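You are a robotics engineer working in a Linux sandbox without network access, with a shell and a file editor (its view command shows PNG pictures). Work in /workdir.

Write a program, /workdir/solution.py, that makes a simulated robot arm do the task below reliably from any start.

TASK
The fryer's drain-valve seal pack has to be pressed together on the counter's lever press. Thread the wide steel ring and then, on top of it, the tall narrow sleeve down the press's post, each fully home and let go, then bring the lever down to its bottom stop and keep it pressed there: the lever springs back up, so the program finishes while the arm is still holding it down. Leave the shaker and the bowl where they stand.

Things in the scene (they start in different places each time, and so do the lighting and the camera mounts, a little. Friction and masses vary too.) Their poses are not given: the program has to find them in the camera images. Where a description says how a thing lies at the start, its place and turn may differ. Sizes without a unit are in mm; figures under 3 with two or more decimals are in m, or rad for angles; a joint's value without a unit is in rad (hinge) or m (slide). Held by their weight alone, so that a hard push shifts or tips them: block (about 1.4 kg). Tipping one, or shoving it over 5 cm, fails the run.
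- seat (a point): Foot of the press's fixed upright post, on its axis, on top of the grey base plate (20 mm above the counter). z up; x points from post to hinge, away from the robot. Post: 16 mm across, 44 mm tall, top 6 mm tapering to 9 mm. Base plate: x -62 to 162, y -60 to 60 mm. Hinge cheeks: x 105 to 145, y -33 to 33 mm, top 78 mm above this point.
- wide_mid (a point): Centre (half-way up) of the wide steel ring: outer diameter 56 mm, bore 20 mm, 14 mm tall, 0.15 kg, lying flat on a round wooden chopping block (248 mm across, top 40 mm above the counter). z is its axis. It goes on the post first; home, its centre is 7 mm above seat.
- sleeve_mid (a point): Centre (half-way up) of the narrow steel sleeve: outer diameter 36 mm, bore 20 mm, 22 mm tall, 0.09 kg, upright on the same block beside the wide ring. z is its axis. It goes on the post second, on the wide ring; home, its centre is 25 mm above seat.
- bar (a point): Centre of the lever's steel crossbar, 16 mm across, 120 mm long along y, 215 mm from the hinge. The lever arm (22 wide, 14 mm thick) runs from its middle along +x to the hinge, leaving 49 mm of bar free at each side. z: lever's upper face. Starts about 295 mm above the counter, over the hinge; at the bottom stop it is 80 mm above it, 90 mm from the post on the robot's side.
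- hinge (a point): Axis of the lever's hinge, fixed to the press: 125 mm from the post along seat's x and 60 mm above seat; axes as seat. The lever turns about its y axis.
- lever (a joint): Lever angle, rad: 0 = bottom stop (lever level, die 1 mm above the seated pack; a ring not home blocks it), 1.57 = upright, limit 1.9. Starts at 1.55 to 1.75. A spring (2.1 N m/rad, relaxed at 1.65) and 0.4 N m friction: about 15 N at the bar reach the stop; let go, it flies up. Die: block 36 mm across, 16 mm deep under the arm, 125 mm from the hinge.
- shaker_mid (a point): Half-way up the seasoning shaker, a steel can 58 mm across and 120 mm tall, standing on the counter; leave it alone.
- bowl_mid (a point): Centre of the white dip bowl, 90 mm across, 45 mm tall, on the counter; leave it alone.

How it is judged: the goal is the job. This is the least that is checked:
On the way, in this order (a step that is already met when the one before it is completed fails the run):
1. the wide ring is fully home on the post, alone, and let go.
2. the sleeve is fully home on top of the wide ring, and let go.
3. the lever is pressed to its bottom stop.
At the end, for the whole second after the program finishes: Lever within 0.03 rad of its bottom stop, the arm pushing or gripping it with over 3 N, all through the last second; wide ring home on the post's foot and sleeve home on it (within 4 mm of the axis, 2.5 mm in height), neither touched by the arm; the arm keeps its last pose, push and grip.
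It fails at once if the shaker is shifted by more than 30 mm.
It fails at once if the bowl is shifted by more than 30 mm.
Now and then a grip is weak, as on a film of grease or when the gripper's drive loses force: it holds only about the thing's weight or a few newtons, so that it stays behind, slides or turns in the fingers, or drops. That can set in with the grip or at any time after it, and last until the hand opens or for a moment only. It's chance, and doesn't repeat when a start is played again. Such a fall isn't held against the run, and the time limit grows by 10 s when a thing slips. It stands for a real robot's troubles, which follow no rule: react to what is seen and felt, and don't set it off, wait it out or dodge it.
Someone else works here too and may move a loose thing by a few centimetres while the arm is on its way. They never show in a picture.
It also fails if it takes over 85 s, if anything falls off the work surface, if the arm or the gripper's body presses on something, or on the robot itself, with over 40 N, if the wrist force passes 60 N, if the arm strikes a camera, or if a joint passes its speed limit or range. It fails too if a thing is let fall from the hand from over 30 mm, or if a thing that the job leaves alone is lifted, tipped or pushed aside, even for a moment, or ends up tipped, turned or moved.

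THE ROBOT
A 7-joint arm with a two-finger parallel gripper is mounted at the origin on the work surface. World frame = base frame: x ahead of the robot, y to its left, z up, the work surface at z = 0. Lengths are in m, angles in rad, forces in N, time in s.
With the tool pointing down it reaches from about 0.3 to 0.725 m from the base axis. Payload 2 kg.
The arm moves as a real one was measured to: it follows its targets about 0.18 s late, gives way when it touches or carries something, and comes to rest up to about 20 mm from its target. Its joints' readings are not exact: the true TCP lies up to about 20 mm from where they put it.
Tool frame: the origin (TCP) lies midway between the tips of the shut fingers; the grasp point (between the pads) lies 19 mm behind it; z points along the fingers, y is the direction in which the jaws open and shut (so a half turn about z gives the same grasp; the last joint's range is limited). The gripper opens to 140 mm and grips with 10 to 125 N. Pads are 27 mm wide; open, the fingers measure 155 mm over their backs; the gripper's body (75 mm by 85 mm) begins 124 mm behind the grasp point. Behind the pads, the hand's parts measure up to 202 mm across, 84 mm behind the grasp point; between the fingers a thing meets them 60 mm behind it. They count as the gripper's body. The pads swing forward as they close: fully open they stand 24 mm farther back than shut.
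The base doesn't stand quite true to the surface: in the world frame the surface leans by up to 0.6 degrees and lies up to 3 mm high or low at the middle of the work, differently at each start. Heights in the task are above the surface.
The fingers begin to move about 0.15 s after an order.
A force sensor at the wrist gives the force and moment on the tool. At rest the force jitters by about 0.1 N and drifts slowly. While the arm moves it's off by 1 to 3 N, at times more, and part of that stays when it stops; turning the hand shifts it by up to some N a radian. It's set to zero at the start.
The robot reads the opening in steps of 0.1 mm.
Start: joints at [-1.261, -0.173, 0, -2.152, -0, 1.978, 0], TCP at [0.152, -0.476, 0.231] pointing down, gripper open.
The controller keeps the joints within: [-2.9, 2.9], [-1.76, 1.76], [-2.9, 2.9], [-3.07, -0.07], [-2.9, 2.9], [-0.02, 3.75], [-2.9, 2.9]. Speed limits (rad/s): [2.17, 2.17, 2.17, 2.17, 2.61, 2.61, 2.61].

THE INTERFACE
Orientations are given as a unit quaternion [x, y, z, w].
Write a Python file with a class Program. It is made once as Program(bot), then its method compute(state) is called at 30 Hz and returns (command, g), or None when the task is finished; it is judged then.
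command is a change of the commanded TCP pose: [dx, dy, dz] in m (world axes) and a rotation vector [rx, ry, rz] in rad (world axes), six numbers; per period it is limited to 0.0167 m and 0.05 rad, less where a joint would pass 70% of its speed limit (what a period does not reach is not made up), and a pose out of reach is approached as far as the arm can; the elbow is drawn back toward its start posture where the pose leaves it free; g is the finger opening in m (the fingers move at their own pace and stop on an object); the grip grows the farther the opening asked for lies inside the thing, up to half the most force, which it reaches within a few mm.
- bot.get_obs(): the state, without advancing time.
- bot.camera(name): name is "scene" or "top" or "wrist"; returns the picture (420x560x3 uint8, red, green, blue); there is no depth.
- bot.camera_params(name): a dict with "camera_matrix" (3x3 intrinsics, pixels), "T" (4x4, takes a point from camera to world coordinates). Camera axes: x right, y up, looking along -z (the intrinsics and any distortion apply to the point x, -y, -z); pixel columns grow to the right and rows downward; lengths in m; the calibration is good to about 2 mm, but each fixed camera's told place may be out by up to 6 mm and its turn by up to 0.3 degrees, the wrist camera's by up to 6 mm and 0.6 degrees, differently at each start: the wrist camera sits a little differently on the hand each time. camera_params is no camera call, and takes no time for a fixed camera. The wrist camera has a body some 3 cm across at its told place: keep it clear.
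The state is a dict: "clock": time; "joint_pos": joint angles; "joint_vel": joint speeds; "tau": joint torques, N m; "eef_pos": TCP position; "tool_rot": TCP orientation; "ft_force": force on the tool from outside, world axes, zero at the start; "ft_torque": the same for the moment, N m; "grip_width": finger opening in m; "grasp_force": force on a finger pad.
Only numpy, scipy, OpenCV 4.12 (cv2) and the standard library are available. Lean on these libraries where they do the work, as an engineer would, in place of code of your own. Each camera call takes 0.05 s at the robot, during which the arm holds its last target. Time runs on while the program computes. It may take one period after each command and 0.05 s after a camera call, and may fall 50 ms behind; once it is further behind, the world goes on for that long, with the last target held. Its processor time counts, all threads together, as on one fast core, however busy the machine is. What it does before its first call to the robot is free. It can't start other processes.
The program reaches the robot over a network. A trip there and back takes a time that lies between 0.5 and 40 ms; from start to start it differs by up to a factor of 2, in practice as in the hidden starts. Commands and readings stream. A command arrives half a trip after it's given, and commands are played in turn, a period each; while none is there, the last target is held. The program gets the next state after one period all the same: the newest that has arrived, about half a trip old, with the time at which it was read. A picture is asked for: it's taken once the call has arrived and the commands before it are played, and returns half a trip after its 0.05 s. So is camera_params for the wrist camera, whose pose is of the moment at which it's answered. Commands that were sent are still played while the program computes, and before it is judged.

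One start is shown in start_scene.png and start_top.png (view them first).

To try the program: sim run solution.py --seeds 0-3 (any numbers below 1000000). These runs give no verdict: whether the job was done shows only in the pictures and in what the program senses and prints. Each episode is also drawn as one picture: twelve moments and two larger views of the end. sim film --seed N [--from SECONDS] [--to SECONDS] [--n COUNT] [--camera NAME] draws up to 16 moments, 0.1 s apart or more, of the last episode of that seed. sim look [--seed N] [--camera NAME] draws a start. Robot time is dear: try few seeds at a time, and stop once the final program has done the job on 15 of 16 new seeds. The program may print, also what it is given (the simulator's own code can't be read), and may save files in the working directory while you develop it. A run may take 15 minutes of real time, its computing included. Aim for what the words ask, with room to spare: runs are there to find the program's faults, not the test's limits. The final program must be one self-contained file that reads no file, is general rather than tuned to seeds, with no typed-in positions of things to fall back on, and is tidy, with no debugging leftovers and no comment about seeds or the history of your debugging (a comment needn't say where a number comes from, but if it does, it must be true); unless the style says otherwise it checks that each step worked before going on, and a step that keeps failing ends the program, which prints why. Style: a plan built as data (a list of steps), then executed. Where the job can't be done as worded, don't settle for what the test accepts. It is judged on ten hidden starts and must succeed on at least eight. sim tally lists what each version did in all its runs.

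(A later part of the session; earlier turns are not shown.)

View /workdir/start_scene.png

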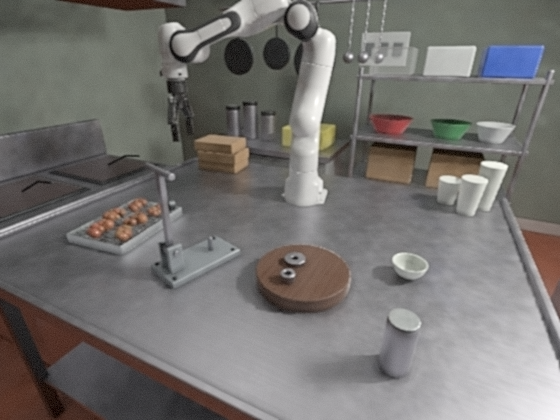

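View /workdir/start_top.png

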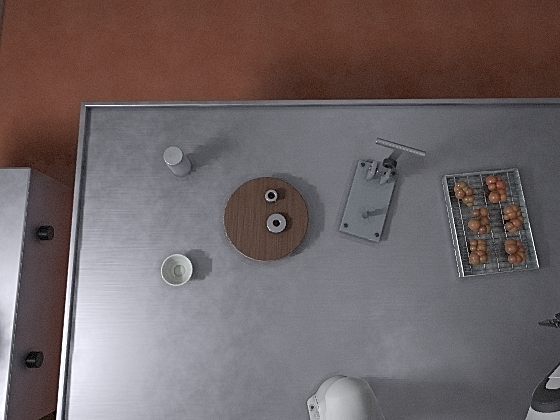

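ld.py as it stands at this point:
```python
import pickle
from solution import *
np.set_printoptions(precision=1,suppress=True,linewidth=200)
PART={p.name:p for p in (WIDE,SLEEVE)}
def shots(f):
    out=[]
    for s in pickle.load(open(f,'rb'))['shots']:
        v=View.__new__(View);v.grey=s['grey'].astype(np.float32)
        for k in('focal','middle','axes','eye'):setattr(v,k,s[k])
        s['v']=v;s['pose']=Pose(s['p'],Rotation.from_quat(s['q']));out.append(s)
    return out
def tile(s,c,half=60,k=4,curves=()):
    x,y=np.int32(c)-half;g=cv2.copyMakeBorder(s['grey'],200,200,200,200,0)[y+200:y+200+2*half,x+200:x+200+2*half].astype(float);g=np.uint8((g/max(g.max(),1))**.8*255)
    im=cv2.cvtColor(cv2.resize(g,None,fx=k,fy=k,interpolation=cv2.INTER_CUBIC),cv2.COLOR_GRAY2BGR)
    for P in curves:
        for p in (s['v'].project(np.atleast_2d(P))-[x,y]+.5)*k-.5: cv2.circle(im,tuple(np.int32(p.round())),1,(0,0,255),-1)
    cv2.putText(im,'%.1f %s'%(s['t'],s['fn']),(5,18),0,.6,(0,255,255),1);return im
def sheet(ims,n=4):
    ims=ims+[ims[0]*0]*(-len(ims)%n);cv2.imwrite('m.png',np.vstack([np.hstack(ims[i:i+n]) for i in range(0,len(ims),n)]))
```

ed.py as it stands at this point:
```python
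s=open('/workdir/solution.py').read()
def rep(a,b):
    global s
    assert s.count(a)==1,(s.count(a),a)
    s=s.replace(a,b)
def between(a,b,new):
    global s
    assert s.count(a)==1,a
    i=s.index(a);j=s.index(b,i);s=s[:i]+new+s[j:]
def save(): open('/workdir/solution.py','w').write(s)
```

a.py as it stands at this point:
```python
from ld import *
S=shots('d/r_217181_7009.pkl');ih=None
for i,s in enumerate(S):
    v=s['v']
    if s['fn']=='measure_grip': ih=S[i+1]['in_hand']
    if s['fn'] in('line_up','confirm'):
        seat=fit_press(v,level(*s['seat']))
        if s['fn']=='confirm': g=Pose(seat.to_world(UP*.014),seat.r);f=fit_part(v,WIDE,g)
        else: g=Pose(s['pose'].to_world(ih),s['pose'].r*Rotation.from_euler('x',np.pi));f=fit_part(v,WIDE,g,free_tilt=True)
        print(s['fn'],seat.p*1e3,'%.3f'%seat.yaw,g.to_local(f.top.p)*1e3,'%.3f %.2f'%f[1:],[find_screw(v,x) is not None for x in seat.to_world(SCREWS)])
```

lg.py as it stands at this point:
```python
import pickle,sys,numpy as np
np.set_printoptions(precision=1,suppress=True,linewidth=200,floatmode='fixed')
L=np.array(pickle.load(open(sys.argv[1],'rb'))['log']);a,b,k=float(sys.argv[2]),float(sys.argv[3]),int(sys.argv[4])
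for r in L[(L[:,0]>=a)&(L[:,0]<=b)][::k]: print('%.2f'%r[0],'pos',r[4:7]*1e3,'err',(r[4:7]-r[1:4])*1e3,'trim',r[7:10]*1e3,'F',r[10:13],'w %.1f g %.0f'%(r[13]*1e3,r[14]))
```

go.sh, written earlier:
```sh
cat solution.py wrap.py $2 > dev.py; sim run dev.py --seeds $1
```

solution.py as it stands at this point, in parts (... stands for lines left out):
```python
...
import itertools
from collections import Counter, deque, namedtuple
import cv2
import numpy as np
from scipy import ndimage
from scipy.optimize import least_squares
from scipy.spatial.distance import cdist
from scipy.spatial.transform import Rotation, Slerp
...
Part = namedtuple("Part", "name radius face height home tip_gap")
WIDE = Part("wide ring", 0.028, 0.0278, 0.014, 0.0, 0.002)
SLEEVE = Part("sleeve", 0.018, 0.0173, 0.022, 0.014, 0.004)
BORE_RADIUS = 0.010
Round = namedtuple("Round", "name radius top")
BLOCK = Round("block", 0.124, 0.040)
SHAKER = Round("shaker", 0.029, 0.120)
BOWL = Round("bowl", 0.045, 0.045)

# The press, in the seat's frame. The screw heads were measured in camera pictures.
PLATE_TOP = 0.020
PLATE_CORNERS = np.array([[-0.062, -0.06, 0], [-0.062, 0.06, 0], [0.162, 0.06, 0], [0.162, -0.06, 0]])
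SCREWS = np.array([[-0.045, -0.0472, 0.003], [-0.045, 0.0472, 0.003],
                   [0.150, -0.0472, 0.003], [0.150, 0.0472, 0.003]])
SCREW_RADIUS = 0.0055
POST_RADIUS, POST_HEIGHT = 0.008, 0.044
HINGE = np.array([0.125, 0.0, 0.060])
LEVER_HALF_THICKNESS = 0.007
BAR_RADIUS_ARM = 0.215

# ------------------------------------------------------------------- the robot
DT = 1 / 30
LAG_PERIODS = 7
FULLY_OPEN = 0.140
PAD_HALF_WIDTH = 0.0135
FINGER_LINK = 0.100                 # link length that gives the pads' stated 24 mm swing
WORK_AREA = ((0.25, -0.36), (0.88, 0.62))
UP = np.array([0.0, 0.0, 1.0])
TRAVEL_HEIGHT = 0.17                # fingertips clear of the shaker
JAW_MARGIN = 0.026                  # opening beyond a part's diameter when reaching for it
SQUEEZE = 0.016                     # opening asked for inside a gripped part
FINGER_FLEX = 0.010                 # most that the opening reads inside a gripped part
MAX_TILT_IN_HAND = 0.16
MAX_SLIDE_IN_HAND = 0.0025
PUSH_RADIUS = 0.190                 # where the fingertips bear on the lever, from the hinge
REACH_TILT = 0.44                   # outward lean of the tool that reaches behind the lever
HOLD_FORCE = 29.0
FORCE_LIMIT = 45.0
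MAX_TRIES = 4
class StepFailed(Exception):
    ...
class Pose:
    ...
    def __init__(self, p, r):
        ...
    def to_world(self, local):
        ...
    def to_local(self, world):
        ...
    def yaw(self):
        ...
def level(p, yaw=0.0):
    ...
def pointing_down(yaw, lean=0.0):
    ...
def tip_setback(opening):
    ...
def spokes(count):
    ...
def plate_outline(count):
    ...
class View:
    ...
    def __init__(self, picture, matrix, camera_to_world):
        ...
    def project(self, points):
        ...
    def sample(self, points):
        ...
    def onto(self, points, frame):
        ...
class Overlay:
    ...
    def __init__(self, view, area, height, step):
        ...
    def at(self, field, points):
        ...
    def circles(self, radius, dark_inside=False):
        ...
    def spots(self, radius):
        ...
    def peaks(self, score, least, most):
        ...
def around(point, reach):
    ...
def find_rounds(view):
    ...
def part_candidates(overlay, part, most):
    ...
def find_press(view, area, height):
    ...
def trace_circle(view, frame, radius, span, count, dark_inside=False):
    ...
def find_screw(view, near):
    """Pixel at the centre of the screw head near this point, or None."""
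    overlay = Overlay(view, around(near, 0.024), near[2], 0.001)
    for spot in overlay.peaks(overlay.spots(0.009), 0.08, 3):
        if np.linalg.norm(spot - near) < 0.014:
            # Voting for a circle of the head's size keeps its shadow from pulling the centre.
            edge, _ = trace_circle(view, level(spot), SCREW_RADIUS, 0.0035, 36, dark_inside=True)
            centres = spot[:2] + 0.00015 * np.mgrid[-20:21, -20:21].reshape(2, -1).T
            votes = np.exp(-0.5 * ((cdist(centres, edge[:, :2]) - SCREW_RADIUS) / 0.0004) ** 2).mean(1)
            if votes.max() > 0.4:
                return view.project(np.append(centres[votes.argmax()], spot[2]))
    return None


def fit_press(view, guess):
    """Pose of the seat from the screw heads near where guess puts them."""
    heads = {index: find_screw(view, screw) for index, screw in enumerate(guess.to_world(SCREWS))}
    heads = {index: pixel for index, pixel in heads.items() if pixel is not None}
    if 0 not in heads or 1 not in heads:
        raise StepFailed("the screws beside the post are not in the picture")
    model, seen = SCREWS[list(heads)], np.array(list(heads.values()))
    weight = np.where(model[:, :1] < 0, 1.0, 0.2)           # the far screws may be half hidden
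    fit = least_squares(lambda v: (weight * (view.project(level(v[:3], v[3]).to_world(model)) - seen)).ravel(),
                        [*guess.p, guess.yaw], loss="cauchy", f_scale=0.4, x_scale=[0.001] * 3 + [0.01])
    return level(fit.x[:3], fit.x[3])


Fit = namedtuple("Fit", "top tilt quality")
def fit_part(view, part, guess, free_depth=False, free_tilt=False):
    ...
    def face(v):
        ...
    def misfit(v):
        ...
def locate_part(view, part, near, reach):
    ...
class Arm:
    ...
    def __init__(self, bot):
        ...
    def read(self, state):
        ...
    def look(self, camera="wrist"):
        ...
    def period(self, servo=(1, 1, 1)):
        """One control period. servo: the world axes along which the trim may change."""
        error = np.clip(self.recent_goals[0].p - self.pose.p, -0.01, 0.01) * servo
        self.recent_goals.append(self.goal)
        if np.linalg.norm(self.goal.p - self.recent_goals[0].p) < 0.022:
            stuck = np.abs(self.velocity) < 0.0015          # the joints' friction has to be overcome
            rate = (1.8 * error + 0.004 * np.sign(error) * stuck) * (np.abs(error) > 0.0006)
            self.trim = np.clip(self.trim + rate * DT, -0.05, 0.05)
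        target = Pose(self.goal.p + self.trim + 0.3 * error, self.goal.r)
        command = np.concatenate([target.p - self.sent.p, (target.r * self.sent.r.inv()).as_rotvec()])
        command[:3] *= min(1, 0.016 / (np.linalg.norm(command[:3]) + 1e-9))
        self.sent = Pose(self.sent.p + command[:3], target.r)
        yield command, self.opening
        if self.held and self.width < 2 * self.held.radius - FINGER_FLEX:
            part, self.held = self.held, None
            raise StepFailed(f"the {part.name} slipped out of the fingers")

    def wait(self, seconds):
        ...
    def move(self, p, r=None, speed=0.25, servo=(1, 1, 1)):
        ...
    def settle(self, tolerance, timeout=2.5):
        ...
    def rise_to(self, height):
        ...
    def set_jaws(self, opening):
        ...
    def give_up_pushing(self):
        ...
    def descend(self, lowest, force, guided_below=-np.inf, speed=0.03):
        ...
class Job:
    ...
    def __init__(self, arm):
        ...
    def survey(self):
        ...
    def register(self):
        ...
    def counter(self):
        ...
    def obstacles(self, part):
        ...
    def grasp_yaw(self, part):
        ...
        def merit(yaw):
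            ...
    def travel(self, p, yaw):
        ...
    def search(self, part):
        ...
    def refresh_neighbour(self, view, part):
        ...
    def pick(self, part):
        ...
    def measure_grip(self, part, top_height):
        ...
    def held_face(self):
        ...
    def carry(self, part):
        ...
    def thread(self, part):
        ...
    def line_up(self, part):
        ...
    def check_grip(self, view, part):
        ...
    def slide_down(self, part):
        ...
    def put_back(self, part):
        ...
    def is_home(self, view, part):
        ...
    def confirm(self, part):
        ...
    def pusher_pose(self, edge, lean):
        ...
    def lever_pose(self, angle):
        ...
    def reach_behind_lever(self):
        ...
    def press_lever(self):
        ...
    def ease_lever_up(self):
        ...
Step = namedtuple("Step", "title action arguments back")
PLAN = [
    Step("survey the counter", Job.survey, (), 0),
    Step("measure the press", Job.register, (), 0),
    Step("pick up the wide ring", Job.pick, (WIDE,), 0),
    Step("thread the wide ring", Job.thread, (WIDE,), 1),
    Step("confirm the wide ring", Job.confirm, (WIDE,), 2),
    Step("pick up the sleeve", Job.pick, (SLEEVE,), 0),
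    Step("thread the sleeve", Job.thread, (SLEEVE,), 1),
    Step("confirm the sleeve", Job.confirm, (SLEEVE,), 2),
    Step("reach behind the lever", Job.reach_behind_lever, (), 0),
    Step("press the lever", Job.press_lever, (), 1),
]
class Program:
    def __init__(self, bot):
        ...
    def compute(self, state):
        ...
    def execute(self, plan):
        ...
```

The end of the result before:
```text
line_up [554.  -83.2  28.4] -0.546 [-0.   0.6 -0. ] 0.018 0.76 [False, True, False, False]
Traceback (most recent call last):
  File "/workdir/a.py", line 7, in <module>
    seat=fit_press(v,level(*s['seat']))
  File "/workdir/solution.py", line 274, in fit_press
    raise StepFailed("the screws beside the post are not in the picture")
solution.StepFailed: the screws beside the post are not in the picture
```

```bash
cd /workdir; cat > b.py <<'E'
from ld import *
np.set_printoptions(precision=2)
S=shots('d/r_217181_7009.pkl')
for s in S[5:14]:
  if s['fn'] in('line_up','confirm'):
    v=s['v'];seat=level([.554,-.0832,.0284],-.546)
    for near in seat.to_world(SCREWS[:2]):
        o=Overlay(v,around(near,.024),near[2],.001);sp=o.spots(.009);spot=o.peaks(sp,.08,1)[0]
        edge,_=trace_circle(v,level(spot),.006,.0035,36,True);c=spot[:2]+0.00015*np.mgrid[-20:21,-20:21].reshape(2,-1).T
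        print('%.2f'%sp.max(),np.array([np.exp(-.5*((cdist(c,edge[:,:2])-r)/.0004)**2).mean(1).max() for r in (.005,.0055,.0058,.0061,.0064,.0067)]))
E
python b.py
```

```text
0.25 [0.31 0.36 0.54 0.7  0.61 0.49]
0.43 [0.32 0.42 0.52 0.63 0.53 0.47]
0.25 [0.29 0.32 0.45 0.59 0.57 0.53]
0.40 [0.37 0.44 0.52 0.53 0.46 0.4 ]
0.23 [0.31 0.37 0.54 0.64 0.55 0.42]
0.40 [0.38 0.49 0.52 0.49 0.42 0.42]
0.25 [0.35 0.44 0.63 0.81 0.68 0.49]
0.46 [0.42 0.53 0.55 0.56 0.5  0.46]
0.23 [0.3  0.32 0.42 0.52 0.51 0.47]
0.42 [0.33 0.37 0.39 0.47 0.49 0.43]
0.25 [0.34 0.38 0.49 0.67 0.61 0.45]
0.42 [0.34 0.46 0.52 0.57 0.49 0.43]
```

```bash
cd /workdir; python - <<'E'
from ed import *
rep("SCREW_RADIUS = 0.0055","SCREW_RADIUS = 0.006")
rep("SCREW_RADIUS) / 0.0004) ** 2).mean(1)\n            if votes.max() > 0.4:","SCREW_RADIUS) / 0.0005) ** 2).mean(1)\n            if votes.max() > 0.35:")
between('    if 0 not in heads','    return level(fit.x','''    if 0 not in heads and 1 not in heads:
        raise StepFailed("the screws beside the post are not in the picture")
    model, seen = SCREWS[list(heads)], np.array(list(heads.values()))
    weight = np.where(model[:, :1] < 0, 1.0, 0.2)           # the far screws may be half hidden

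    def misfit(v):
        off = weight * (view.project(level(v[:3], v[3]).to_world(model)) - seen)
        # Height and turn lean weakly on the guess, in case a screw is lost in glare.
        return np.append(off, [(v[2] - guess.p[2]) * 40, (v[3] - guess.yaw) * 8])

    fit = least_squares(misfit, [*guess.p, guess.yaw], loss="cauchy", f_scale=0.4, x_scale=[0.001] * 3 + [0.01])
''')
save()
E
python a.py && sh go.sh 0
```

```text
line_up [553.4 -83.7  28.2] -0.548 [-0.   0.6 -0. ] 0.018 0.76 [True, True, False, True]
line_up [552.7 -83.4  28.4] -0.547 [-0.1  0.6 -0.1] 0.010 0.81 [True, True, True, True]
line_up [553.  -83.3  28.8] -0.547 [-0.   0.6 -0. ] 0.025 0.76 [True, True, True, True]
confirm [553.  -84.2  28.7] -0.548 [ 1.2  0.4 -0.1] 0.000 0.86 [True, True, False, True]
line_up [552.7 -84.2  29.1] -0.524 [0.3 0.  0. ] -0.026 0.76 [True, True, False, True]
line_up [552.7 -84.   30.1] -0.547 [ 0.2  0.1 -0. ] -0.029 0.81 [True, True, True, True]
confirm [552.9 -84.6  30.4] -0.545 [ 1.1 -0.4 -0.1] 0.000 0.86 [True, True, False, True]
line_up [552.6 -84.9  32.3] -0.543 [-0.1  0.4  0. ] -0.044 0.75 [True, True, False, True]
line_up [552.7 -84.4  31.8] -0.548 [-0.1  0.3  0. ] -0.043 0.76 [True, True, False, True]
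confirm [552.9 -84.9  32. ] -0.549 [-0.8 -0.9 -0.1] 0.000 0.86 [True, True, False, True]
line_up [553.  -84.1  27.9] -0.547 [0.  0.5 0. ] 0.001 0.76 [True, True, False, True]
line_up [553.2 -83.4  27.7] -0.547 [-0.1  0.4 -0.1] 0.005 0.81 [True, True, True, True]
confirm [553.2 -84.2  28.3] -0.544 [ 1.2 -0.1 -0.1] 0.001 0.88 [True, True, False, True]
seed 0: ran (48.45 s, 0.28 s of it while the program computed)
  peaks (forces smoothed over 0.04 s; joint_speed as a share of its limit): {'wrist_N': 25.05, 'joint_speed': 0.35}
  printed:
    0.0 survey the counter
    0.1 measure the press
    2.8 pick up the wide ring
       9.0 descend True above lowest 16.9 F=[-3.6 -2.4  6. ]
       10.9 grip w=50.8 in_hand=[ -1.8   0.  -12.2] shift=[0.  1.7 1. ] top seen-touch=-1.5
    10.9 thread the wide ring
       14.0 check_grip q=0.81 tilt=0.021 d=[ 0.1  0.4 -0. ] rel.seat=[-6.1 -1.3 68.9]
       15.2 check_grip q=0.76 tilt=0.036 d=[ 0.   0.6 -0.1] rel.seat=[ 0.1  1.  52.7]
       17.5 descend True above lowest 11.6 F=[-4.2  0.3  8.8]
    18.0 confirm the wide ring
       19.4 is_home q=0.88 tilt=0.000 d=[ 1.5  0.7 -0.1] rel.seat=[0. 0. 0.]
    19.4 pick up the sleeve
       25.4 descend True above lowest 15.4 F=[-4.  -1.9  7.9]
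       27.2 grip w=31.0 in_hand=[ -2.3  -0.4 -16.4] shift=[0.  1.7 1. ] top seen-touch=3.3
    27.2 thread the sleeve
       29.9 check_grip q=0.75 tilt=-0.053 d=[-0.3  0.2 -0. ] rel.seat=[-3.8 -0.7 61.8]
       30.9 check_grip q=0.64 tilt=-0.056 d=[-0.3 -0.1 -0. ] rel.seat=[-0.5  0.5 56. ]
       33.0 descend True above lowest 11.0 F=[-4.   0.3  9. ]
    33.5 confirm the sleeve
       34.8 is_home q=0.78 tilt=-0.001 d=[1.  0.2 0. ] rel.seat=[ 0.  0. 14.]
    34.8 reach behind the lever
    37.9 press the lever
    Done: both parts are home and the lever is held at its stop.
    end 47.1 F=[-0.2  1.4 24.8] tip-stop=[-2.9  2.7  2. ]
    /workdir/d/r_217446_9004.pkl
seed 0 drawn, picture: /workdir/pics/film_19_0.png
1 run
```

View /workdir/pics/film_19_0.png

```bash
cd /workdir; python lg.py d/r_217446_9004.pkl 36 48 6; sim film --seed 0 --from 35.5 --to 47 --n 12 --camera scene
```

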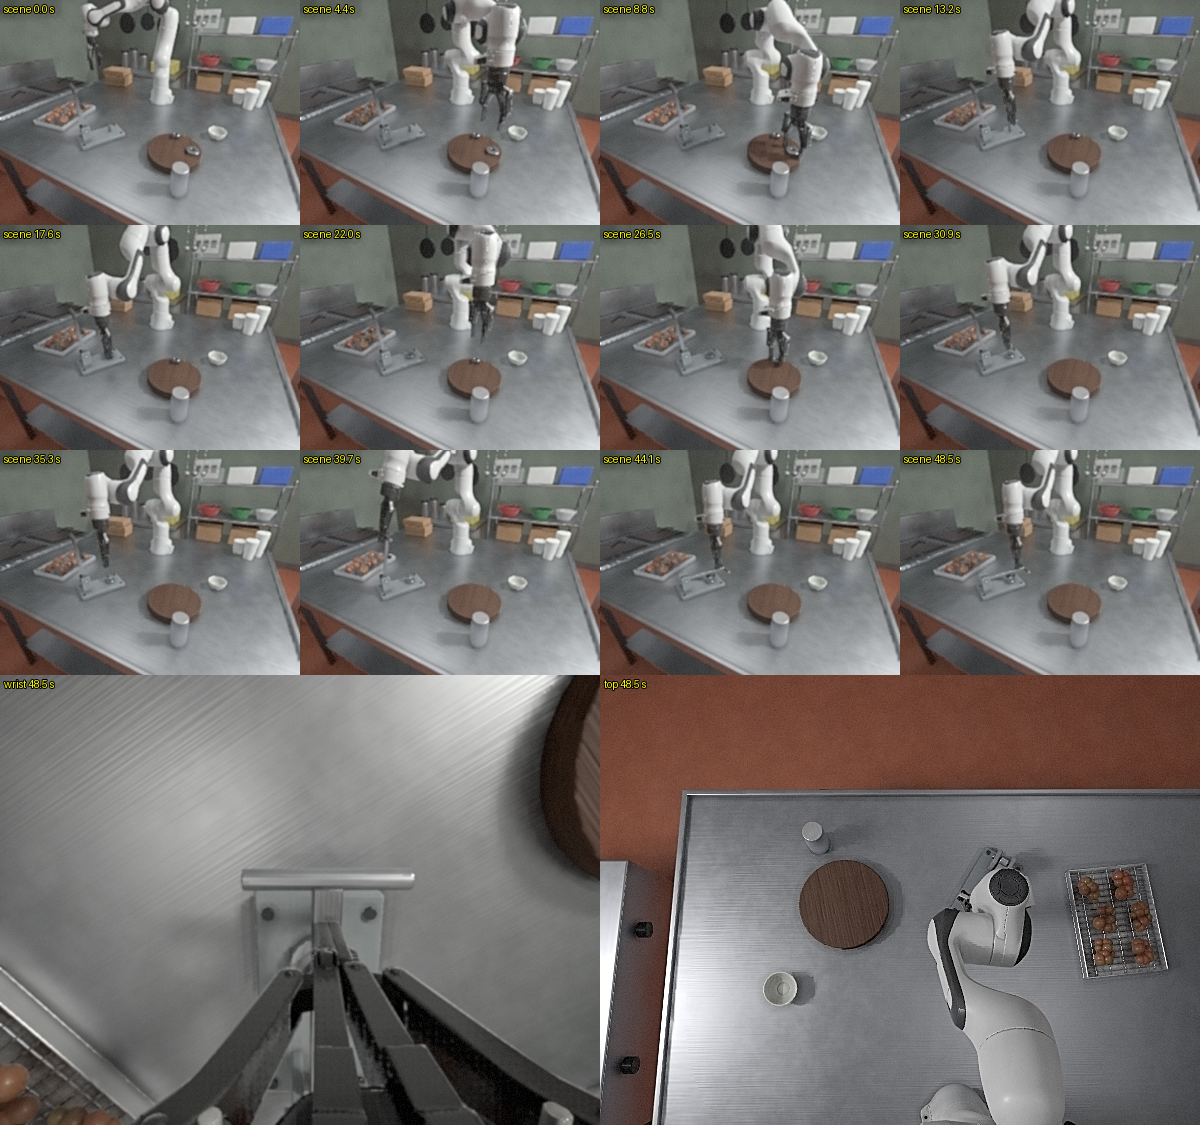

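```text
36.00 pos [557.8 -86.2 330.4] err [ -4.7   3.3 -12.9] trim [-6.0 -1.1  4.4] F [-0.5  0.0  1.6] w 0.0 g 0
36.20 pos [559.7 -87.5 346.5] err [-31.1  19.2   2.7] trim [-5.5 -1.9  4.0] F [-0.8  0.3  0.3] w 0.0 g 0
36.40 pos [569.9 -99.7 346.7] err [-68.8  36.2   2.2] trim [-5.5 -1.9  4.0] F [-1.9  1.9 -1.3] w 0.0 g 0
36.60 pos [ 612.0 -125.5  347.9] err [-77.3  41.2   2.6] trim [-5.5 -1.9  4.0] F [-0.4  1.6 -0.7] w 0.0 g 0
36.80 pos [ 663.1 -157.5  345.2] err [-63.0  31.6  -0.7] trim [-5.5 -1.9  4.0] F [-0.1 -0.1 -0.6] w 0.0 g 0
37.00 pos [ 704.3 -182.9  342.0] err [-30.4  11.4  -1.6] trim [-3.7 -2.5  4.6] F [ 1.4 -0.8  0.1] w 0.0 g 0
37.20 pos [ 723.6 -192.5  339.9] err [-12.9   2.9  23.5] trim [-1.3 -3.3  5.8] F [ 0.3 -1.3  0.3] w 0.0 g 0
37.40 pos [ 732.4 -193.9  328.2] err [-6.0  2.7 41.8] trim [-1.3 -3.3  5.8] F [ 0.1 -0.1  1.1] w 0.0 g 0
37.60 pos [ 738.3 -196.2  296.3] err [-0.5  0.6 15.2] trim [-1.3 -3.3  3.9] F [-0.5 -0.1 -1.9] w 0.0 g 0
37.80 pos [ 737.9 -197.3  276.6] err [-0.9 -0.5 -4.5] trim [-1.3 -3.3  4.0] F [-0.4  0.0 -1.4] w 0.0 g 0
38.00 pos [ 738.1 -197.3  277.6] err [ 3.0 -2.7 -3.5] trim [-0.7 -3.3  5.5] F [-0.3  0.3 -0.4] w 0.0 g 0
38.20 pos [ 738.2 -197.4  280.4] err [ 18.7 -12.4  -0.7] trim [-0.4 -2.8  6.2] F [ 0.1 -0.3  0.3] w 0.0 g 0
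38.40 pos [ 730.7 -194.3  281.7] err [ 31.6 -21.6   0.6] trim [-0.8 -2.3  6.2] F [ 0.0 -1.2  0.1] w 0.0 g 0
38.60 pos [ 712.1 -180.7  282.0] err [ 30.0 -18.4   1.0] trim [-2.0 -1.5  6.1] F [-0.8 -0.1 -1.4] w 0.0 g 0
38.80 pos [ 690.9 -167.1  283.9] err [14.4 -8.3  2.8] trim [-4.9  0.0  5.4] F [ 0.1  0.3 -0.3] w 0.0 g 0
39.00 pos [ 680.3 -160.7  285.0] err [16.7 -9.7  4.4] trim [-6.8  1.0  3.8] F [2.8 0.3 0.4] w 0.0 g 1
39.20 pos [ 673.8 -156.5  284.9] err [ 23.0 -13.3   6.0] trim [-8.7  2.0  1.5] F [ 2.3 -0.2 -0.0] w 0.0 g 2
39.40 pos [ 665.5 -151.3  284.2] err [ 27.3 -15.8   8.2] trim [-12.3   4.1  -0.2] F [ 3.3 -1.5  2.2] w 0.0 g 2
39.60 pos [ 650.2 -142.1  281.8] err [ 24.5 -14.2   9.8] trim [-15.9   6.3  -2.1] F [ 3.3 -0.9  2.3] w 0.0 g 2
39.80 pos [ 634.8 -132.8  277.8] err [ 21.4 -12.3  11.1] trim [-18.8   7.9  -3.9] F [ 2.7 -1.7  2.1] w 0.0 g 2
40.00 pos [ 621.1 -124.5  273.0] err [ 19.5 -11.2  12.7] trim [-21.0   9.0  -5.8] F [ 3.8 -0.6  3.6] w 0.0 g 3
40.20 pos [ 610.2 -118.0  268.2] err [ 20.0 -11.7  15.4] trim [-23.1  10.1  -7.9] F [ 4.7 -2.0  5.5] w 0.0 g 3
40.40 pos [ 598.6 -110.9  261.9] err [ 19.3 -11.3  17.6] trim [-25.6  11.4 -10.6] F [ 3.6 -1.7  7.4] w 0.0 g 4
40.60 pos [ 585.7 -103.0  253.3] err [16.7 -9.7 18.5] trim [-27.6  12.4 -13.3] F [ 3.7 -1.4  8.0] w 0.0 g 4
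40.80 pos [573.3 -95.5 243.1] err [14.0 -8.0 18.8] trim [-28.8  13.0 -15.9] F [ 3.1 -1.7  9.3] w 0.0 g 5
41.00 pos [562.0 -88.6 231.8] err [11.7 -6.6 19.0] trim [-29.4  13.1 -18.1] F [ 2.2 -1.5 11.1] w 0.0 g 5
41.20 pos [551.8 -82.4 219.9] err [ 9.8 -5.4 19.3] trim [-29.5  13.1 -20.0] F [ 3.1 -1.3 10.7] w -0.0 g 5
41.40 pos [543.2 -77.1 208.0] err [ 8.5 -4.6 20.2] trim [-29.5  13.0 -21.9] F [ 3.9 -1.4 10.4] w -0.0 g 6
41.60 pos [535.1 -72.0 194.5] err [ 7.0 -3.5 20.1] trim [-29.4  12.6 -23.7] F [ 3.7 -1.4 11.8] w -0.0 g 6
41.80 pos [527.8 -67.6 180.5] err [ 5.3 -2.5 19.8] trim [-29.0  12.1 -25.1] F [ 5.8 -1.3 11.6] w -0.0 g 6
42.00 pos [522.2 -63.8 167.0] err [ 4.4 -1.6 20.5] trim [-28.6  11.5 -26.5] F [ 5.7 -0.8 12.2] w -0.0 g 7
42.20 pos [517.5 -60.5 153.3] err [ 3.3 -0.6 21.3] trim [-28.2  10.8 -28.1] F [ 5.4  0.6 13.7] w -0.0 g 7
42.40 pos [513.7 -57.8 138.9] err [ 2.2  0.6 21.9] trim [-27.8  10.0 -29.7] F [ 4.1  0.5 14.7] w -0.0 g 8
42.60 pos [510.7 -55.6 123.8] err [ 0.9  1.7 21.9] trim [-27.4   9.0 -31.3] F [ 3.8  0.8 15.9] w -0.0 g 8
42.80 pos [508.9 -54.1 109.0] err [-0.9  3.2  7.1] trim [-27.4   9.0 -36.3] F [ 3.9  1.4 16.4] w -0.0 g 8
43.00 pos [508.4 -53.6 101.9] err [-1.4  3.7 -0.1] trim [-27.4   9.0 -41.3] F [ 3.4  1.3 17.2] w -0.0 g 9
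43.20 pos [508.3 -53.5  98.7] err [-1.6  3.9 -3.3] trim [-27.4   9.0 -46.3] F [ 3.1  1.6 17.4] w -0.0 g 9
43.40 pos [508.1 -53.3  94.5] err [-1.7  4.1 -7.5] trim [-27.4   9.0 -50.0] F [ 3.0  1.4 17.9] w -0.0 g 9
43.60 pos [508.2 -53.2  94.3] err [-1.6  4.1 -7.6] trim [-27.4   9.0 -50.0] F [-0.3  1.4 25.0] w 0.0 g 13
43.80 pos [508.2 -53.2  94.3] err [-1.6  4.1 -7.6] trim [-27.4   9.0 -50.0] F [-0.4  1.5 25.0] w 0.0 g 13
44.00 pos [508.2 -53.2  94.3] err [-1.6  4.1 -7.6] trim [-27.4   9.0 -50.0] F [-0.3  1.4 24.9] w 0.0 g 13
44.20 pos [508.2 -53.2  94.3] err [-1.6  4.1 -7.6] trim [-27.4   9.0 -50.0] F [-0.3  1.5 25.0] w 0.0 g 13
44.40 pos [508.2 -53.2  94.3] err [-1.6  4.1 -7.6] trim [-27.4   9.0 -50.0] F [-0.3  1.5 24.9] w 0.0 g 13
44.60 pos [508.2 -53.2  94.3] err [-1.6  4.1 -7.6] trim [-27.4   9.0 -50.0] F [-0.3  1.5 24.8] w 0.0 g 13
44.80 pos [508.2 -53.2  94.3] err [-1.6  4.1 -7.6] trim [-27.4   9.0 -50.0] F [-0.4  1.4 24.9] w 0.0 g 13
45.00 pos [508.2 -53.2  94.3] err [-1.6  4.1 -7.6] trim [-27.4   9.0 -50.0] F [-0.2  1.5 24.9] w 0.0 g 13
45.20 pos [508.2 -53.2  94.3] err [-1.6  4.1 -7.6] trim [-27.4   9.0 -50.0] F [-0.2  1.3 24.9] w 0.0 g 13
45.40 pos [508.2 -53.2  94.3] err [-1.6  4.1 -7.6] trim [-27.4   9.0 -50.0] F [-0.3  1.4 24.9] w 0.0 g 13
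45.60 pos [508.2 -53.2  94.3] err [-1.6  4.1 -7.6] trim [-27.4   9.0 -50.0] F [-0.2  1.5 24.9] w 0.0 g 13
45.80 pos [508.2 -53.2  94.3] err [-1.6  4.1 -7.6] trim [-27.4   9.0 -50.0] F [-0.4  1.3 24.9] w 0.0 g 13
46.00 pos [508.2 -53.2  94.3] err [-1.6  4.1 -7.6] trim [-27.4   9.0 -50.0] F [-0.3  1.4 24.9] w 0.0 g 13
46.20 pos [508.2 -53.2  94.3] err [-1.6  4.1 -7.6] trim [-27.4   9.0 -50.0] F [-0.3  1.4 24.9] w 0.0 g 13
46.40 pos [508.2 -53.2  94.3] err [-1.6  4.1 -7.6] trim [-27.4   9.0 -50.0] F [-0.3  1.5 24.9] w 0.0 g 13
46.60 pos [508.2 -53.2  94.3] err [-1.6  4.1 -7.6] trim [-27.4   9.0 -50.0] F [-0.3  1.3 24.9] w 0.0 g 13
46.80 pos [508.2 -53.2  94.3] err [-1.6  4.1 -7.6] trim [-27.4   9.0 -50.0] F [-0.3  1.5 24.9] w 0.0 g 13
47.00 pos [508.2 -53.2  94.3] err [-1.6  4.1 -7.6] trim [-27.4   9.0 -50.0] F [-0.3  1.5 25.0] w 0.0 g 13
picture: /workdir/pics/part_0_0.png
```

```bash
cd /workdir; sed -i 's/rate \* DT, -0.05, 0.05)/rate * DT, -0.09, 0.09)/' solution.py; sh go.sh 1-6 > o.txt; cat o.txt
```

```text
seed 1: stopped at 85.00 s: out of time (85.0 s, 0.36 s of it while the program computed)
  peaks (forces smoothed over 0.04 s; joint_speed as a share of its limit): {'wrist_N': 31.23, 'joint_speed': 0.31}
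  printed:
    0.0 survey the counter
    0.1 measure the press
    2.6 pick up the wide ring
       7.8 descend True above lowest 16.9 F=[-1.7 -0.2  6.4]
       9.4 grip w=50.8 in_hand=[ -5.   0. -13.] shift=[ 0.  -3.6  0.3] top seen-touch=-1.5
    9.4 thread the wide ring
       11.8 check_grip q=0.90 tilt=0.001 d=[-0.2  0.5 -0. ] rel.seat=[-8.3  0.3 66.5]
       13.2 check_grip q=0.85 tilt=0.010 d=[-0.1  0.5 -0. ] rel.seat=[-0.4  0.4 56.2]
       15.5 descend True above lowest 14.7 F=[-3.2  1.5  8.7]
    16.0 confirm the wide ring
       17.3 is_home q=0.90 tilt=-0.025 d=[ 5.1 -0.7  0.8] rel.seat=[0. 0. 0.]
    Could not confirm the wide ring: the wide ring is not home on the post. Trying again.
    17.3 pick up the wide ring
       18.6 is_home q=0.96 tilt=-0.027 d=[4.6 0.9 0.2] rel.seat=[0. 0. 0.]
       22.2 descend True above lowest 20.0 F=[-0.7  0.9  3.9]
       23.9 grip w=50.8 in_hand=[ -6.4  -0.2 -12.7] shift=[ 0.  -3.6  0.3] top seen-touch=-4.6
    23.9 thread the wide ring
       25.2 check_grip q=0.89 tilt=0.039 d=[ 0.4  0.4 -0. ] rel.seat=[-6.7  0.4 66.4]
       26.9 check_grip q=0.82 tilt=0.046 d=[ 0.4  0.4 -0. ] rel.seat=[-0.5 -0.3 56. ]
       29.2 descend True above lowest 15.8 F=[-3.5  1.8  8.8]
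    29.7 confirm the wide ring
       31.0 is_home q=0.93 tilt=-0.000 d=[ 5.6  1.4 -0.1] rel.seat=[0. 0. 0.]
    Could not confirm the wide ring: the wide ring is not home on the post. Trying again.
    31.0 pick up the wide ring
       32.4 is_home q=0.93 tilt=-0.003 d=[ 4.2 -0.   0. ] rel.seat=[0. 0. 0.]
    32.4 thread the wide ring
    32.4 confirm the wide ring
       33.5 is_home q=0.82 tilt=-0.017 d=[ 4.8 -1.3  0.1] rel.seat=[0. 0. 0.]
    Could not confirm the wide ring: the wide ring is not home on the post. Trying again.
    33.5 pick up the wide ring
       34.7 is_home q=0.96 tilt=-0.001 d=[ 3.1 -0.  -0. ] rel.seat=[0. 0. 0.]
    34.7 thread the wide ring
    34.7 confirm the wide ring
       35.8 is_home q=0.89 tilt=-0.013 d=[ 3.7 -0.4  0.1] rel.seat=[0. 0. 0.]
    35.8 pick up the sleeve
       41.6 descend True above lowest 16.8 F=[-1.7  0.1  5.7]
       43.0 grip w=32.8 in_hand=[ -3.6  -0.  -17.8] shift=[ 0.  -3.6  0.3] top seen-touch=1.8
    43.0 thread the sleeve
       45.9 check_grip q=0.69 tilt=0.024 d=[ 0.2 -0.1  0. ] rel.seat=[-6.1  3.1 64.4]
       46.8 check_grip q=0.67 tilt=-0.013 d=[-0.   0.1  0. ] rel.seat=[ 0.   0.8 54.4]
       47.6 check_grip q=0.82 tilt=-0.017 d=[-0.1  0.2  0. ] rel.seat=[ 0.2  0.2 53.6]
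       49.4 descend True above lowest 16.6 F=[-3.7  1.6  9.8]
    49.9 confirm the sleeve
       51.1 is_home q=0.82 tilt=-0.001 d=[3.8 0.8 0. ] rel.seat=[ 0.  0. 14.]
    51.1 reach behind the lever
    54.6 press the lever
    Could not press the lever: the lever is not held at its stop (8 mm above, 28 N). Trying again.
    65.3 reach behind the lever
    68.7 press the lever
    Could not press the lever: the lever is not held at its stop (9 mm above, 28 N). Trying again.
    79.7 reach behind the lever
    83.0 press the lever
    /workdir/d/r_217600_10786.pkl
seed 2: ran (43.73 s, 0.24 s of it while the program computed)
  peaks (forces smoothed over 0.04 s; joint_speed as a share of its limit): {'wrist_N': 27.97, 'joint_speed': 0.45}
  printed:
    0.0 survey the counter
    0.1 measure the press
    2.7 pick up the wide ring
       8.3 descend True above lowest 18.8 F=[-2.5 -1.5  6.7]
       10.0 grip w=51.8 in_hand=[ -3.    0.  -12.3] shift=[ 0.   1.6 -2.3] top seen-touch=-3.5
    10.0 thread the wide ring
       12.9 check_grip q=0.79 tilt=0.041 d=[-0.5  0.4 -0.1] rel.seat=[-5.  -1.4 67. ]
       14.0 check_grip q=0.85 tilt=0.041 d=[-0.6  0.3 -0. ] rel.seat=[ 0.2  0.  54.4]
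       16.2 descend True above lowest 11.7 F=[-3.1  0.7  7.6]
    16.7 confirm the wide ring
       18.0 is_home q=0.90 tilt=0.000 d=[ 1.4  0.3 -0. ] rel.seat=[0. 0. 0.]
    18.0 pick up the sleeve
       24.0 descend True above lowest 14.0 F=[-2.7 -1.6  7.6]
       25.6 grip w=31.3 in_hand=[ -2.3  -0.2 -16.8] shift=[ 0.   1.6 -2.3] top seen-touch=4.7
    25.6 thread the sleeve
       28.1 check_grip q=0.74 tilt=-0.040 d=[-0.2  0.   0. ] rel.seat=[-4.5 -3.2 62.3]
       29.1 check_grip q=0.74 tilt=-0.084 d=[-0.5 -0.1 -0. ] rel.seat=[-0.3 -0.6 56. ]
       31.0 descend True above lowest 10.4 F=[-3.7  0.3  7.2]
    31.5 confirm the sleeve
       32.7 is_home q=0.89 tilt=-0.002 d=[0.8 0.7 0.2] rel.seat=[ 0.  0. 14.]
    32.7 reach behind the lever
    35.9 press the lever
    Done: both parts are home and the lever is held at its stop.
    end 42.4 F=[-4.2  0.8 27.5] tip-stop=[-4.2  1.8 -0.4]
    /workdir/d/r_217549_10787.pkl
seed 3: ran (43.95 s, 0.35 s of it while the program computed)
  peaks (forces smoothed over 0.04 s; joint_speed as a share of its limit): {'wrist_N': 28.21, 'joint_speed': 0.31}
  printed:
    0.0 survey the counter
    0.1 measure the press
    2.6 pick up the wide ring
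       8.1 descend True above lowest 15.2 F=[-4.3 -0.8  8. ]
       9.9 grip w=52.0 in_hand=[ -6.    0.  -11.9] shift=[0.  0.3 2.6] top seen-touch=0.2
    9.9 thread the wide ring
       12.3 check_grip q=0.79 tilt=0.027 d=[0.3 0.3 0. ] rel.seat=[-10.4  -0.2  65.7]
       13.5 check_grip q=0.78 tilt=0.030 d=[ 0.2  0.1 -0. ] rel.seat=[-0.3  0.2 55.9]
       15.9 descend True above lowest 8.8 F=[-2.7  0.9  6.6]
    16.4 confirm the wide ring
       17.7 is_home q=0.86 tilt=0.003 d=[ 1.5 -0.1 -0.2] rel.seat=[0. 0. 0.]
    17.7 pick up the sleeve
       23.6 descend True above lowest 17.0 F=[-3.6 -1.2  7.1]
       25.4 grip w=31.7 in_hand=[ -4.4  -0.2 -16.5] shift=[0.  0.3 2.6] top seen-touch=1.6
    25.4 thread the sleeve
       28.0 check_grip q=0.75 tilt=-0.040 d=[-0.4 -0.1  0. ] rel.seat=[-9.5  0.6 66.3]
       29.1 check_grip q=0.67 tilt=-0.042 d=[-0.2 -0.2 -0. ] rel.seat=[-0.4  0.9 53.4]
       30.9 descend True above lowest 11.0 F=[-3.6  1.5  8.1]
    31.4 confirm the sleeve
       32.7 is_home q=0.96 tilt=-0.000 d=[0.9 0.8 0. ] rel.seat=[ 0.  0. 14.]
    32.7 reach behind the lever
    35.8 press the lever
    Done: both parts are home and the lever is held at its stop.
    end 42.6 F=[ 3.2 -1.1 27.7] tip-stop=[1.6 1.5 1.9]
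    /workdir/d/r_217543_10790.pkl
seed 4: ran (43.69 s, 0.27 s of it while the program computed)
  peaks (forces smoothed over 0.04 s; joint_speed as a share of its limit): {'wrist_N': 29.43, 'joint_speed': 0.31}
  printed:
    0.0 survey the counter
    0.1 measure the press
    2.5 pick up the wide ring
       7.9 descend True above lowest 22.1 F=[-0.6 -0.2  5. ]
       9.6 grip w=51.1 in_hand=[ -4.2   0.  -12. ] shift=[ 0.   0.5 -4.7] top seen-touch=-6.7
    9.6 thread the wide ring
       12.5 check_grip q=0.75 tilt=0.015 d=[ 0.4  0.2 -0. ] rel.seat=[-7.5  3.6 67.9]
       13.6 check_grip q=0.81 tilt=0.018 d=[0.4 0.4 0. ] rel.seat=[-0.3  0.3 54.3]
       15.9 descend True above lowest 10.8 F=[-3.1  1.4  7.2]
    16.4 confirm the wide ring
       17.8 is_home q=0.86 tilt=0.047 d=[ 1.1 -0.3 -0.2] rel.seat=[0. 0. 0.]
    17.8 pick up the sleeve
       23.7 descend True above lowest 17.3 F=[-2.1 -0.6  6.1]
       25.1 grip w=32.8 in_hand=[ -3.7  -0.2 -17.8] shift=[ 0.   0.5 -4.7] top seen-touch=1.4
    25.1 thread the sleeve
       27.6 check_grip q=0.69 tilt=0.004 d=[ 0.1  0.1 -0. ] rel.seat=[-6.4 -0.7 62.7]
       28.6 check_grip q=0.69 tilt=0.014 d=[ 0.1  0.1 -0. ] rel.seat=[-0.5 -0.4 56.1]
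       30.6 descend True above lowest 11.7 F=[-3.5  1.3  9. ]
    31.1 confirm the sleeve
       32.4 is_home q=0.97 tilt=0.001 d=[ 1.   0.7 -0. ] rel.seat=[ 0.  0. 14.]
    32.4 reach behind the lever
    35.5 press the lever
    Done: both parts are home and the lever is held at its stop.
    end 42.4 F=[ 4.4  8.1 28. ] tip-stop=[1.3 2.8 2.2]
    /workdir/d/r_217541_10788.pkl
seed 5: ran (58.21 s, 0.2 s of it while the program computed)
  peaks (forces smoothed over 0.04 s; joint_speed as a share of its limit): {'wrist_N': 29.88, 'joint_speed': 0.31}
  printed:
    0.0 survey the counter
    0.1 measure the press
    2.6 pick up the wide ring
       7.5 descend True above lowest 20.1 F=[-4.3 -2.1  8.5]
       9.2 grip w=51.3 in_hand=[ -3.6   0.  -12.6] shift=[ 0.   2.1 -5. ] top seen-touch=-4.7
    9.2 thread the wide ring
       11.6 check_grip q=0.71 tilt=0.087 d=[ 0.  -0.3  0. ] rel.seat=[-5.  -1.1 65.6]
       12.8 check_grip q=0.69 tilt=0.076 d=[0.  0.1 0. ] rel.seat=[-0.5 -0.3 56.6]
       15.3 descend True above lowest 8.2 F=[-3.4  0.6  7.1]
    15.8 confirm the wide ring
       17.1 is_home q=0.86 tilt=0.005 d=[ 1.7  0.6 -0.2] rel.seat=[0. 0. 0.]
    17.1 pick up the sleeve
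       23.1 descend True above lowest 14.2 F=[-3.6 -1.6  7.9]
       24.8 grip w=31.3 in_hand=[ -3.7  -0.  -16.8] shift=[ 0.   2.1 -5. ] top seen-touch=4.4
    24.8 thread the sleeve
       27.3 check_grip q=0.58 tilt=-0.152 d=[-0.  -0.3  0. ] rel.seat=[-8.5 -0.9 66.5]
       28.4 check_grip q=0.64 tilt=-0.272 d=[-0.6 -0.5  0. ] rel.seat=[-0.1  0.5 54.9]
       32.5 descend True above lowest 25.8 F=[-0.7 -0.4  3.5]
    Could not thread the sleeve: the sleeve has slid or turned in the fingers. Trying again.
    33.0 pick up the sleeve
       38.2 descend True above lowest 13.4 F=[-4.2 -2.2  8.7]
       39.6 grip w=31.5 in_hand=[ -1.9  -0.1 -18.1] shift=[ 0.   2.1 -5. ] top seen-touch=5.3
    39.6 thread the sleeve
       41.9 check_grip q=0.61 tilt=-0.139 d=[-0.4  0.7  0. ] rel.seat=[-2.9 -2.2 63.2]
       43.0 check_grip q=0.54 tilt=-0.109 d=[-0.5  0.2 -0. ] rel.seat=[-0.5 -0.4 56.1]
       45.1 descend True above lowest 8.1 F=[-4.2  1.   7.8]
    45.6 confirm the sleeve
       46.9 is_home q=0.96 tilt=0.001 d=[ 1.1 -0.3 -0. ] rel.seat=[ 0.  0. 14.]
    46.9 reach behind the lever
    50.0 press the lever
    Done: both parts are home and the lever is held at its stop.
    end 56.9 F=[ -0.6 -10.1  28.2] tip-stop=[ 0.9 -0.1 -0.3]
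    /workdir/d/r_217639_14030.pkl
seed 6: ran (44.42 s, 0.28 s of it while the program computed)
  peaks (forces smoothed over 0.04 s; joint_speed as a share of its limit): {'wrist_N': 27.29, 'joint_speed': 0.34}
  printed:
    0.0 survey the counter
    0.1 measure the press
    2.6 pick up the wide ring
       8.4 descend True above lowest 13.2 F=[-3.9 -2.6  9.1]
       10.0 grip w=51.8 in_hand=[ -3.6   0.  -12.4] shift=[0.  2.1 4.3] top seen-touch=2.2
    10.0 thread the wide ring
       12.7 check_grip q=0.82 tilt=0.047 d=[-0.3  0.4 -0. ] rel.seat=[-5.5 -2.  66.7]
       13.9 check_grip q=0.81 tilt=0.037 d=[-0.3  0.3 -0. ] rel.seat=[-0.1 -0.4 55.1]
       16.1 descend True above lowest 11.0 F=[-4.7  0.6  8. ]
    16.6 confirm the wide ring
       17.9 is_home q=0.83 tilt=-0.001 d=[ 1.3  0.5 -0. ] rel.seat=[0. 0. 0.]
    17.9 pick up the sleeve
       23.9 descend True above lowest 14.8 F=[-3.8 -1.5  7. ]
       25.6 grip w=31.2 in_hand=[ -2.8  -0.1 -16.5] shift=[0.  2.1 4.3] top seen-touch=3.9
    25.6 thread the sleeve
       28.1 check_grip q=0.71 tilt=-0.054 d=[-0.4  0.3 -0. ] rel.seat=[-6.5 -0.8 65.2]
       30.1 check_grip q=0.60 tilt=-0.068 d=[-0.4  0.1 -0. ] rel.seat=[-0.7 -0.1 57.1]
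       32.0 descend True above lowest 11.3 F=[-4.8  1.   9.9]
    32.5 confirm the sleeve
       33.8 is_home q=0.92 tilt=-0.002 d=[1.1 0.3 0.1] rel.seat=[ 0.  0. 14.]
    33.8 reach behind the lever
    36.9 press the lever
    Done: both parts are home and the lever is held at its stop.
    end 43.1 F=[-1.8 -5.4 26.7] tip-stop=[-0.1  0.7  2.9]
    /workdir/d/r_217615_14077.pkl
seed 1 drawn, picture: /workdir/pics/film_25_1.png
seed 2 drawn, picture: /workdir/pics/film_25_2.png
seed 3 drawn, picture: /workdir/pics/film_25_3.png
seed 4 drawn, picture: /workdir/pics/film_25_4.png
seed 5 drawn, picture: /workdir/pics/film_25_5.png
seed 6 drawn, picture: /workdir/pics/film_25_6.png
6 run
```

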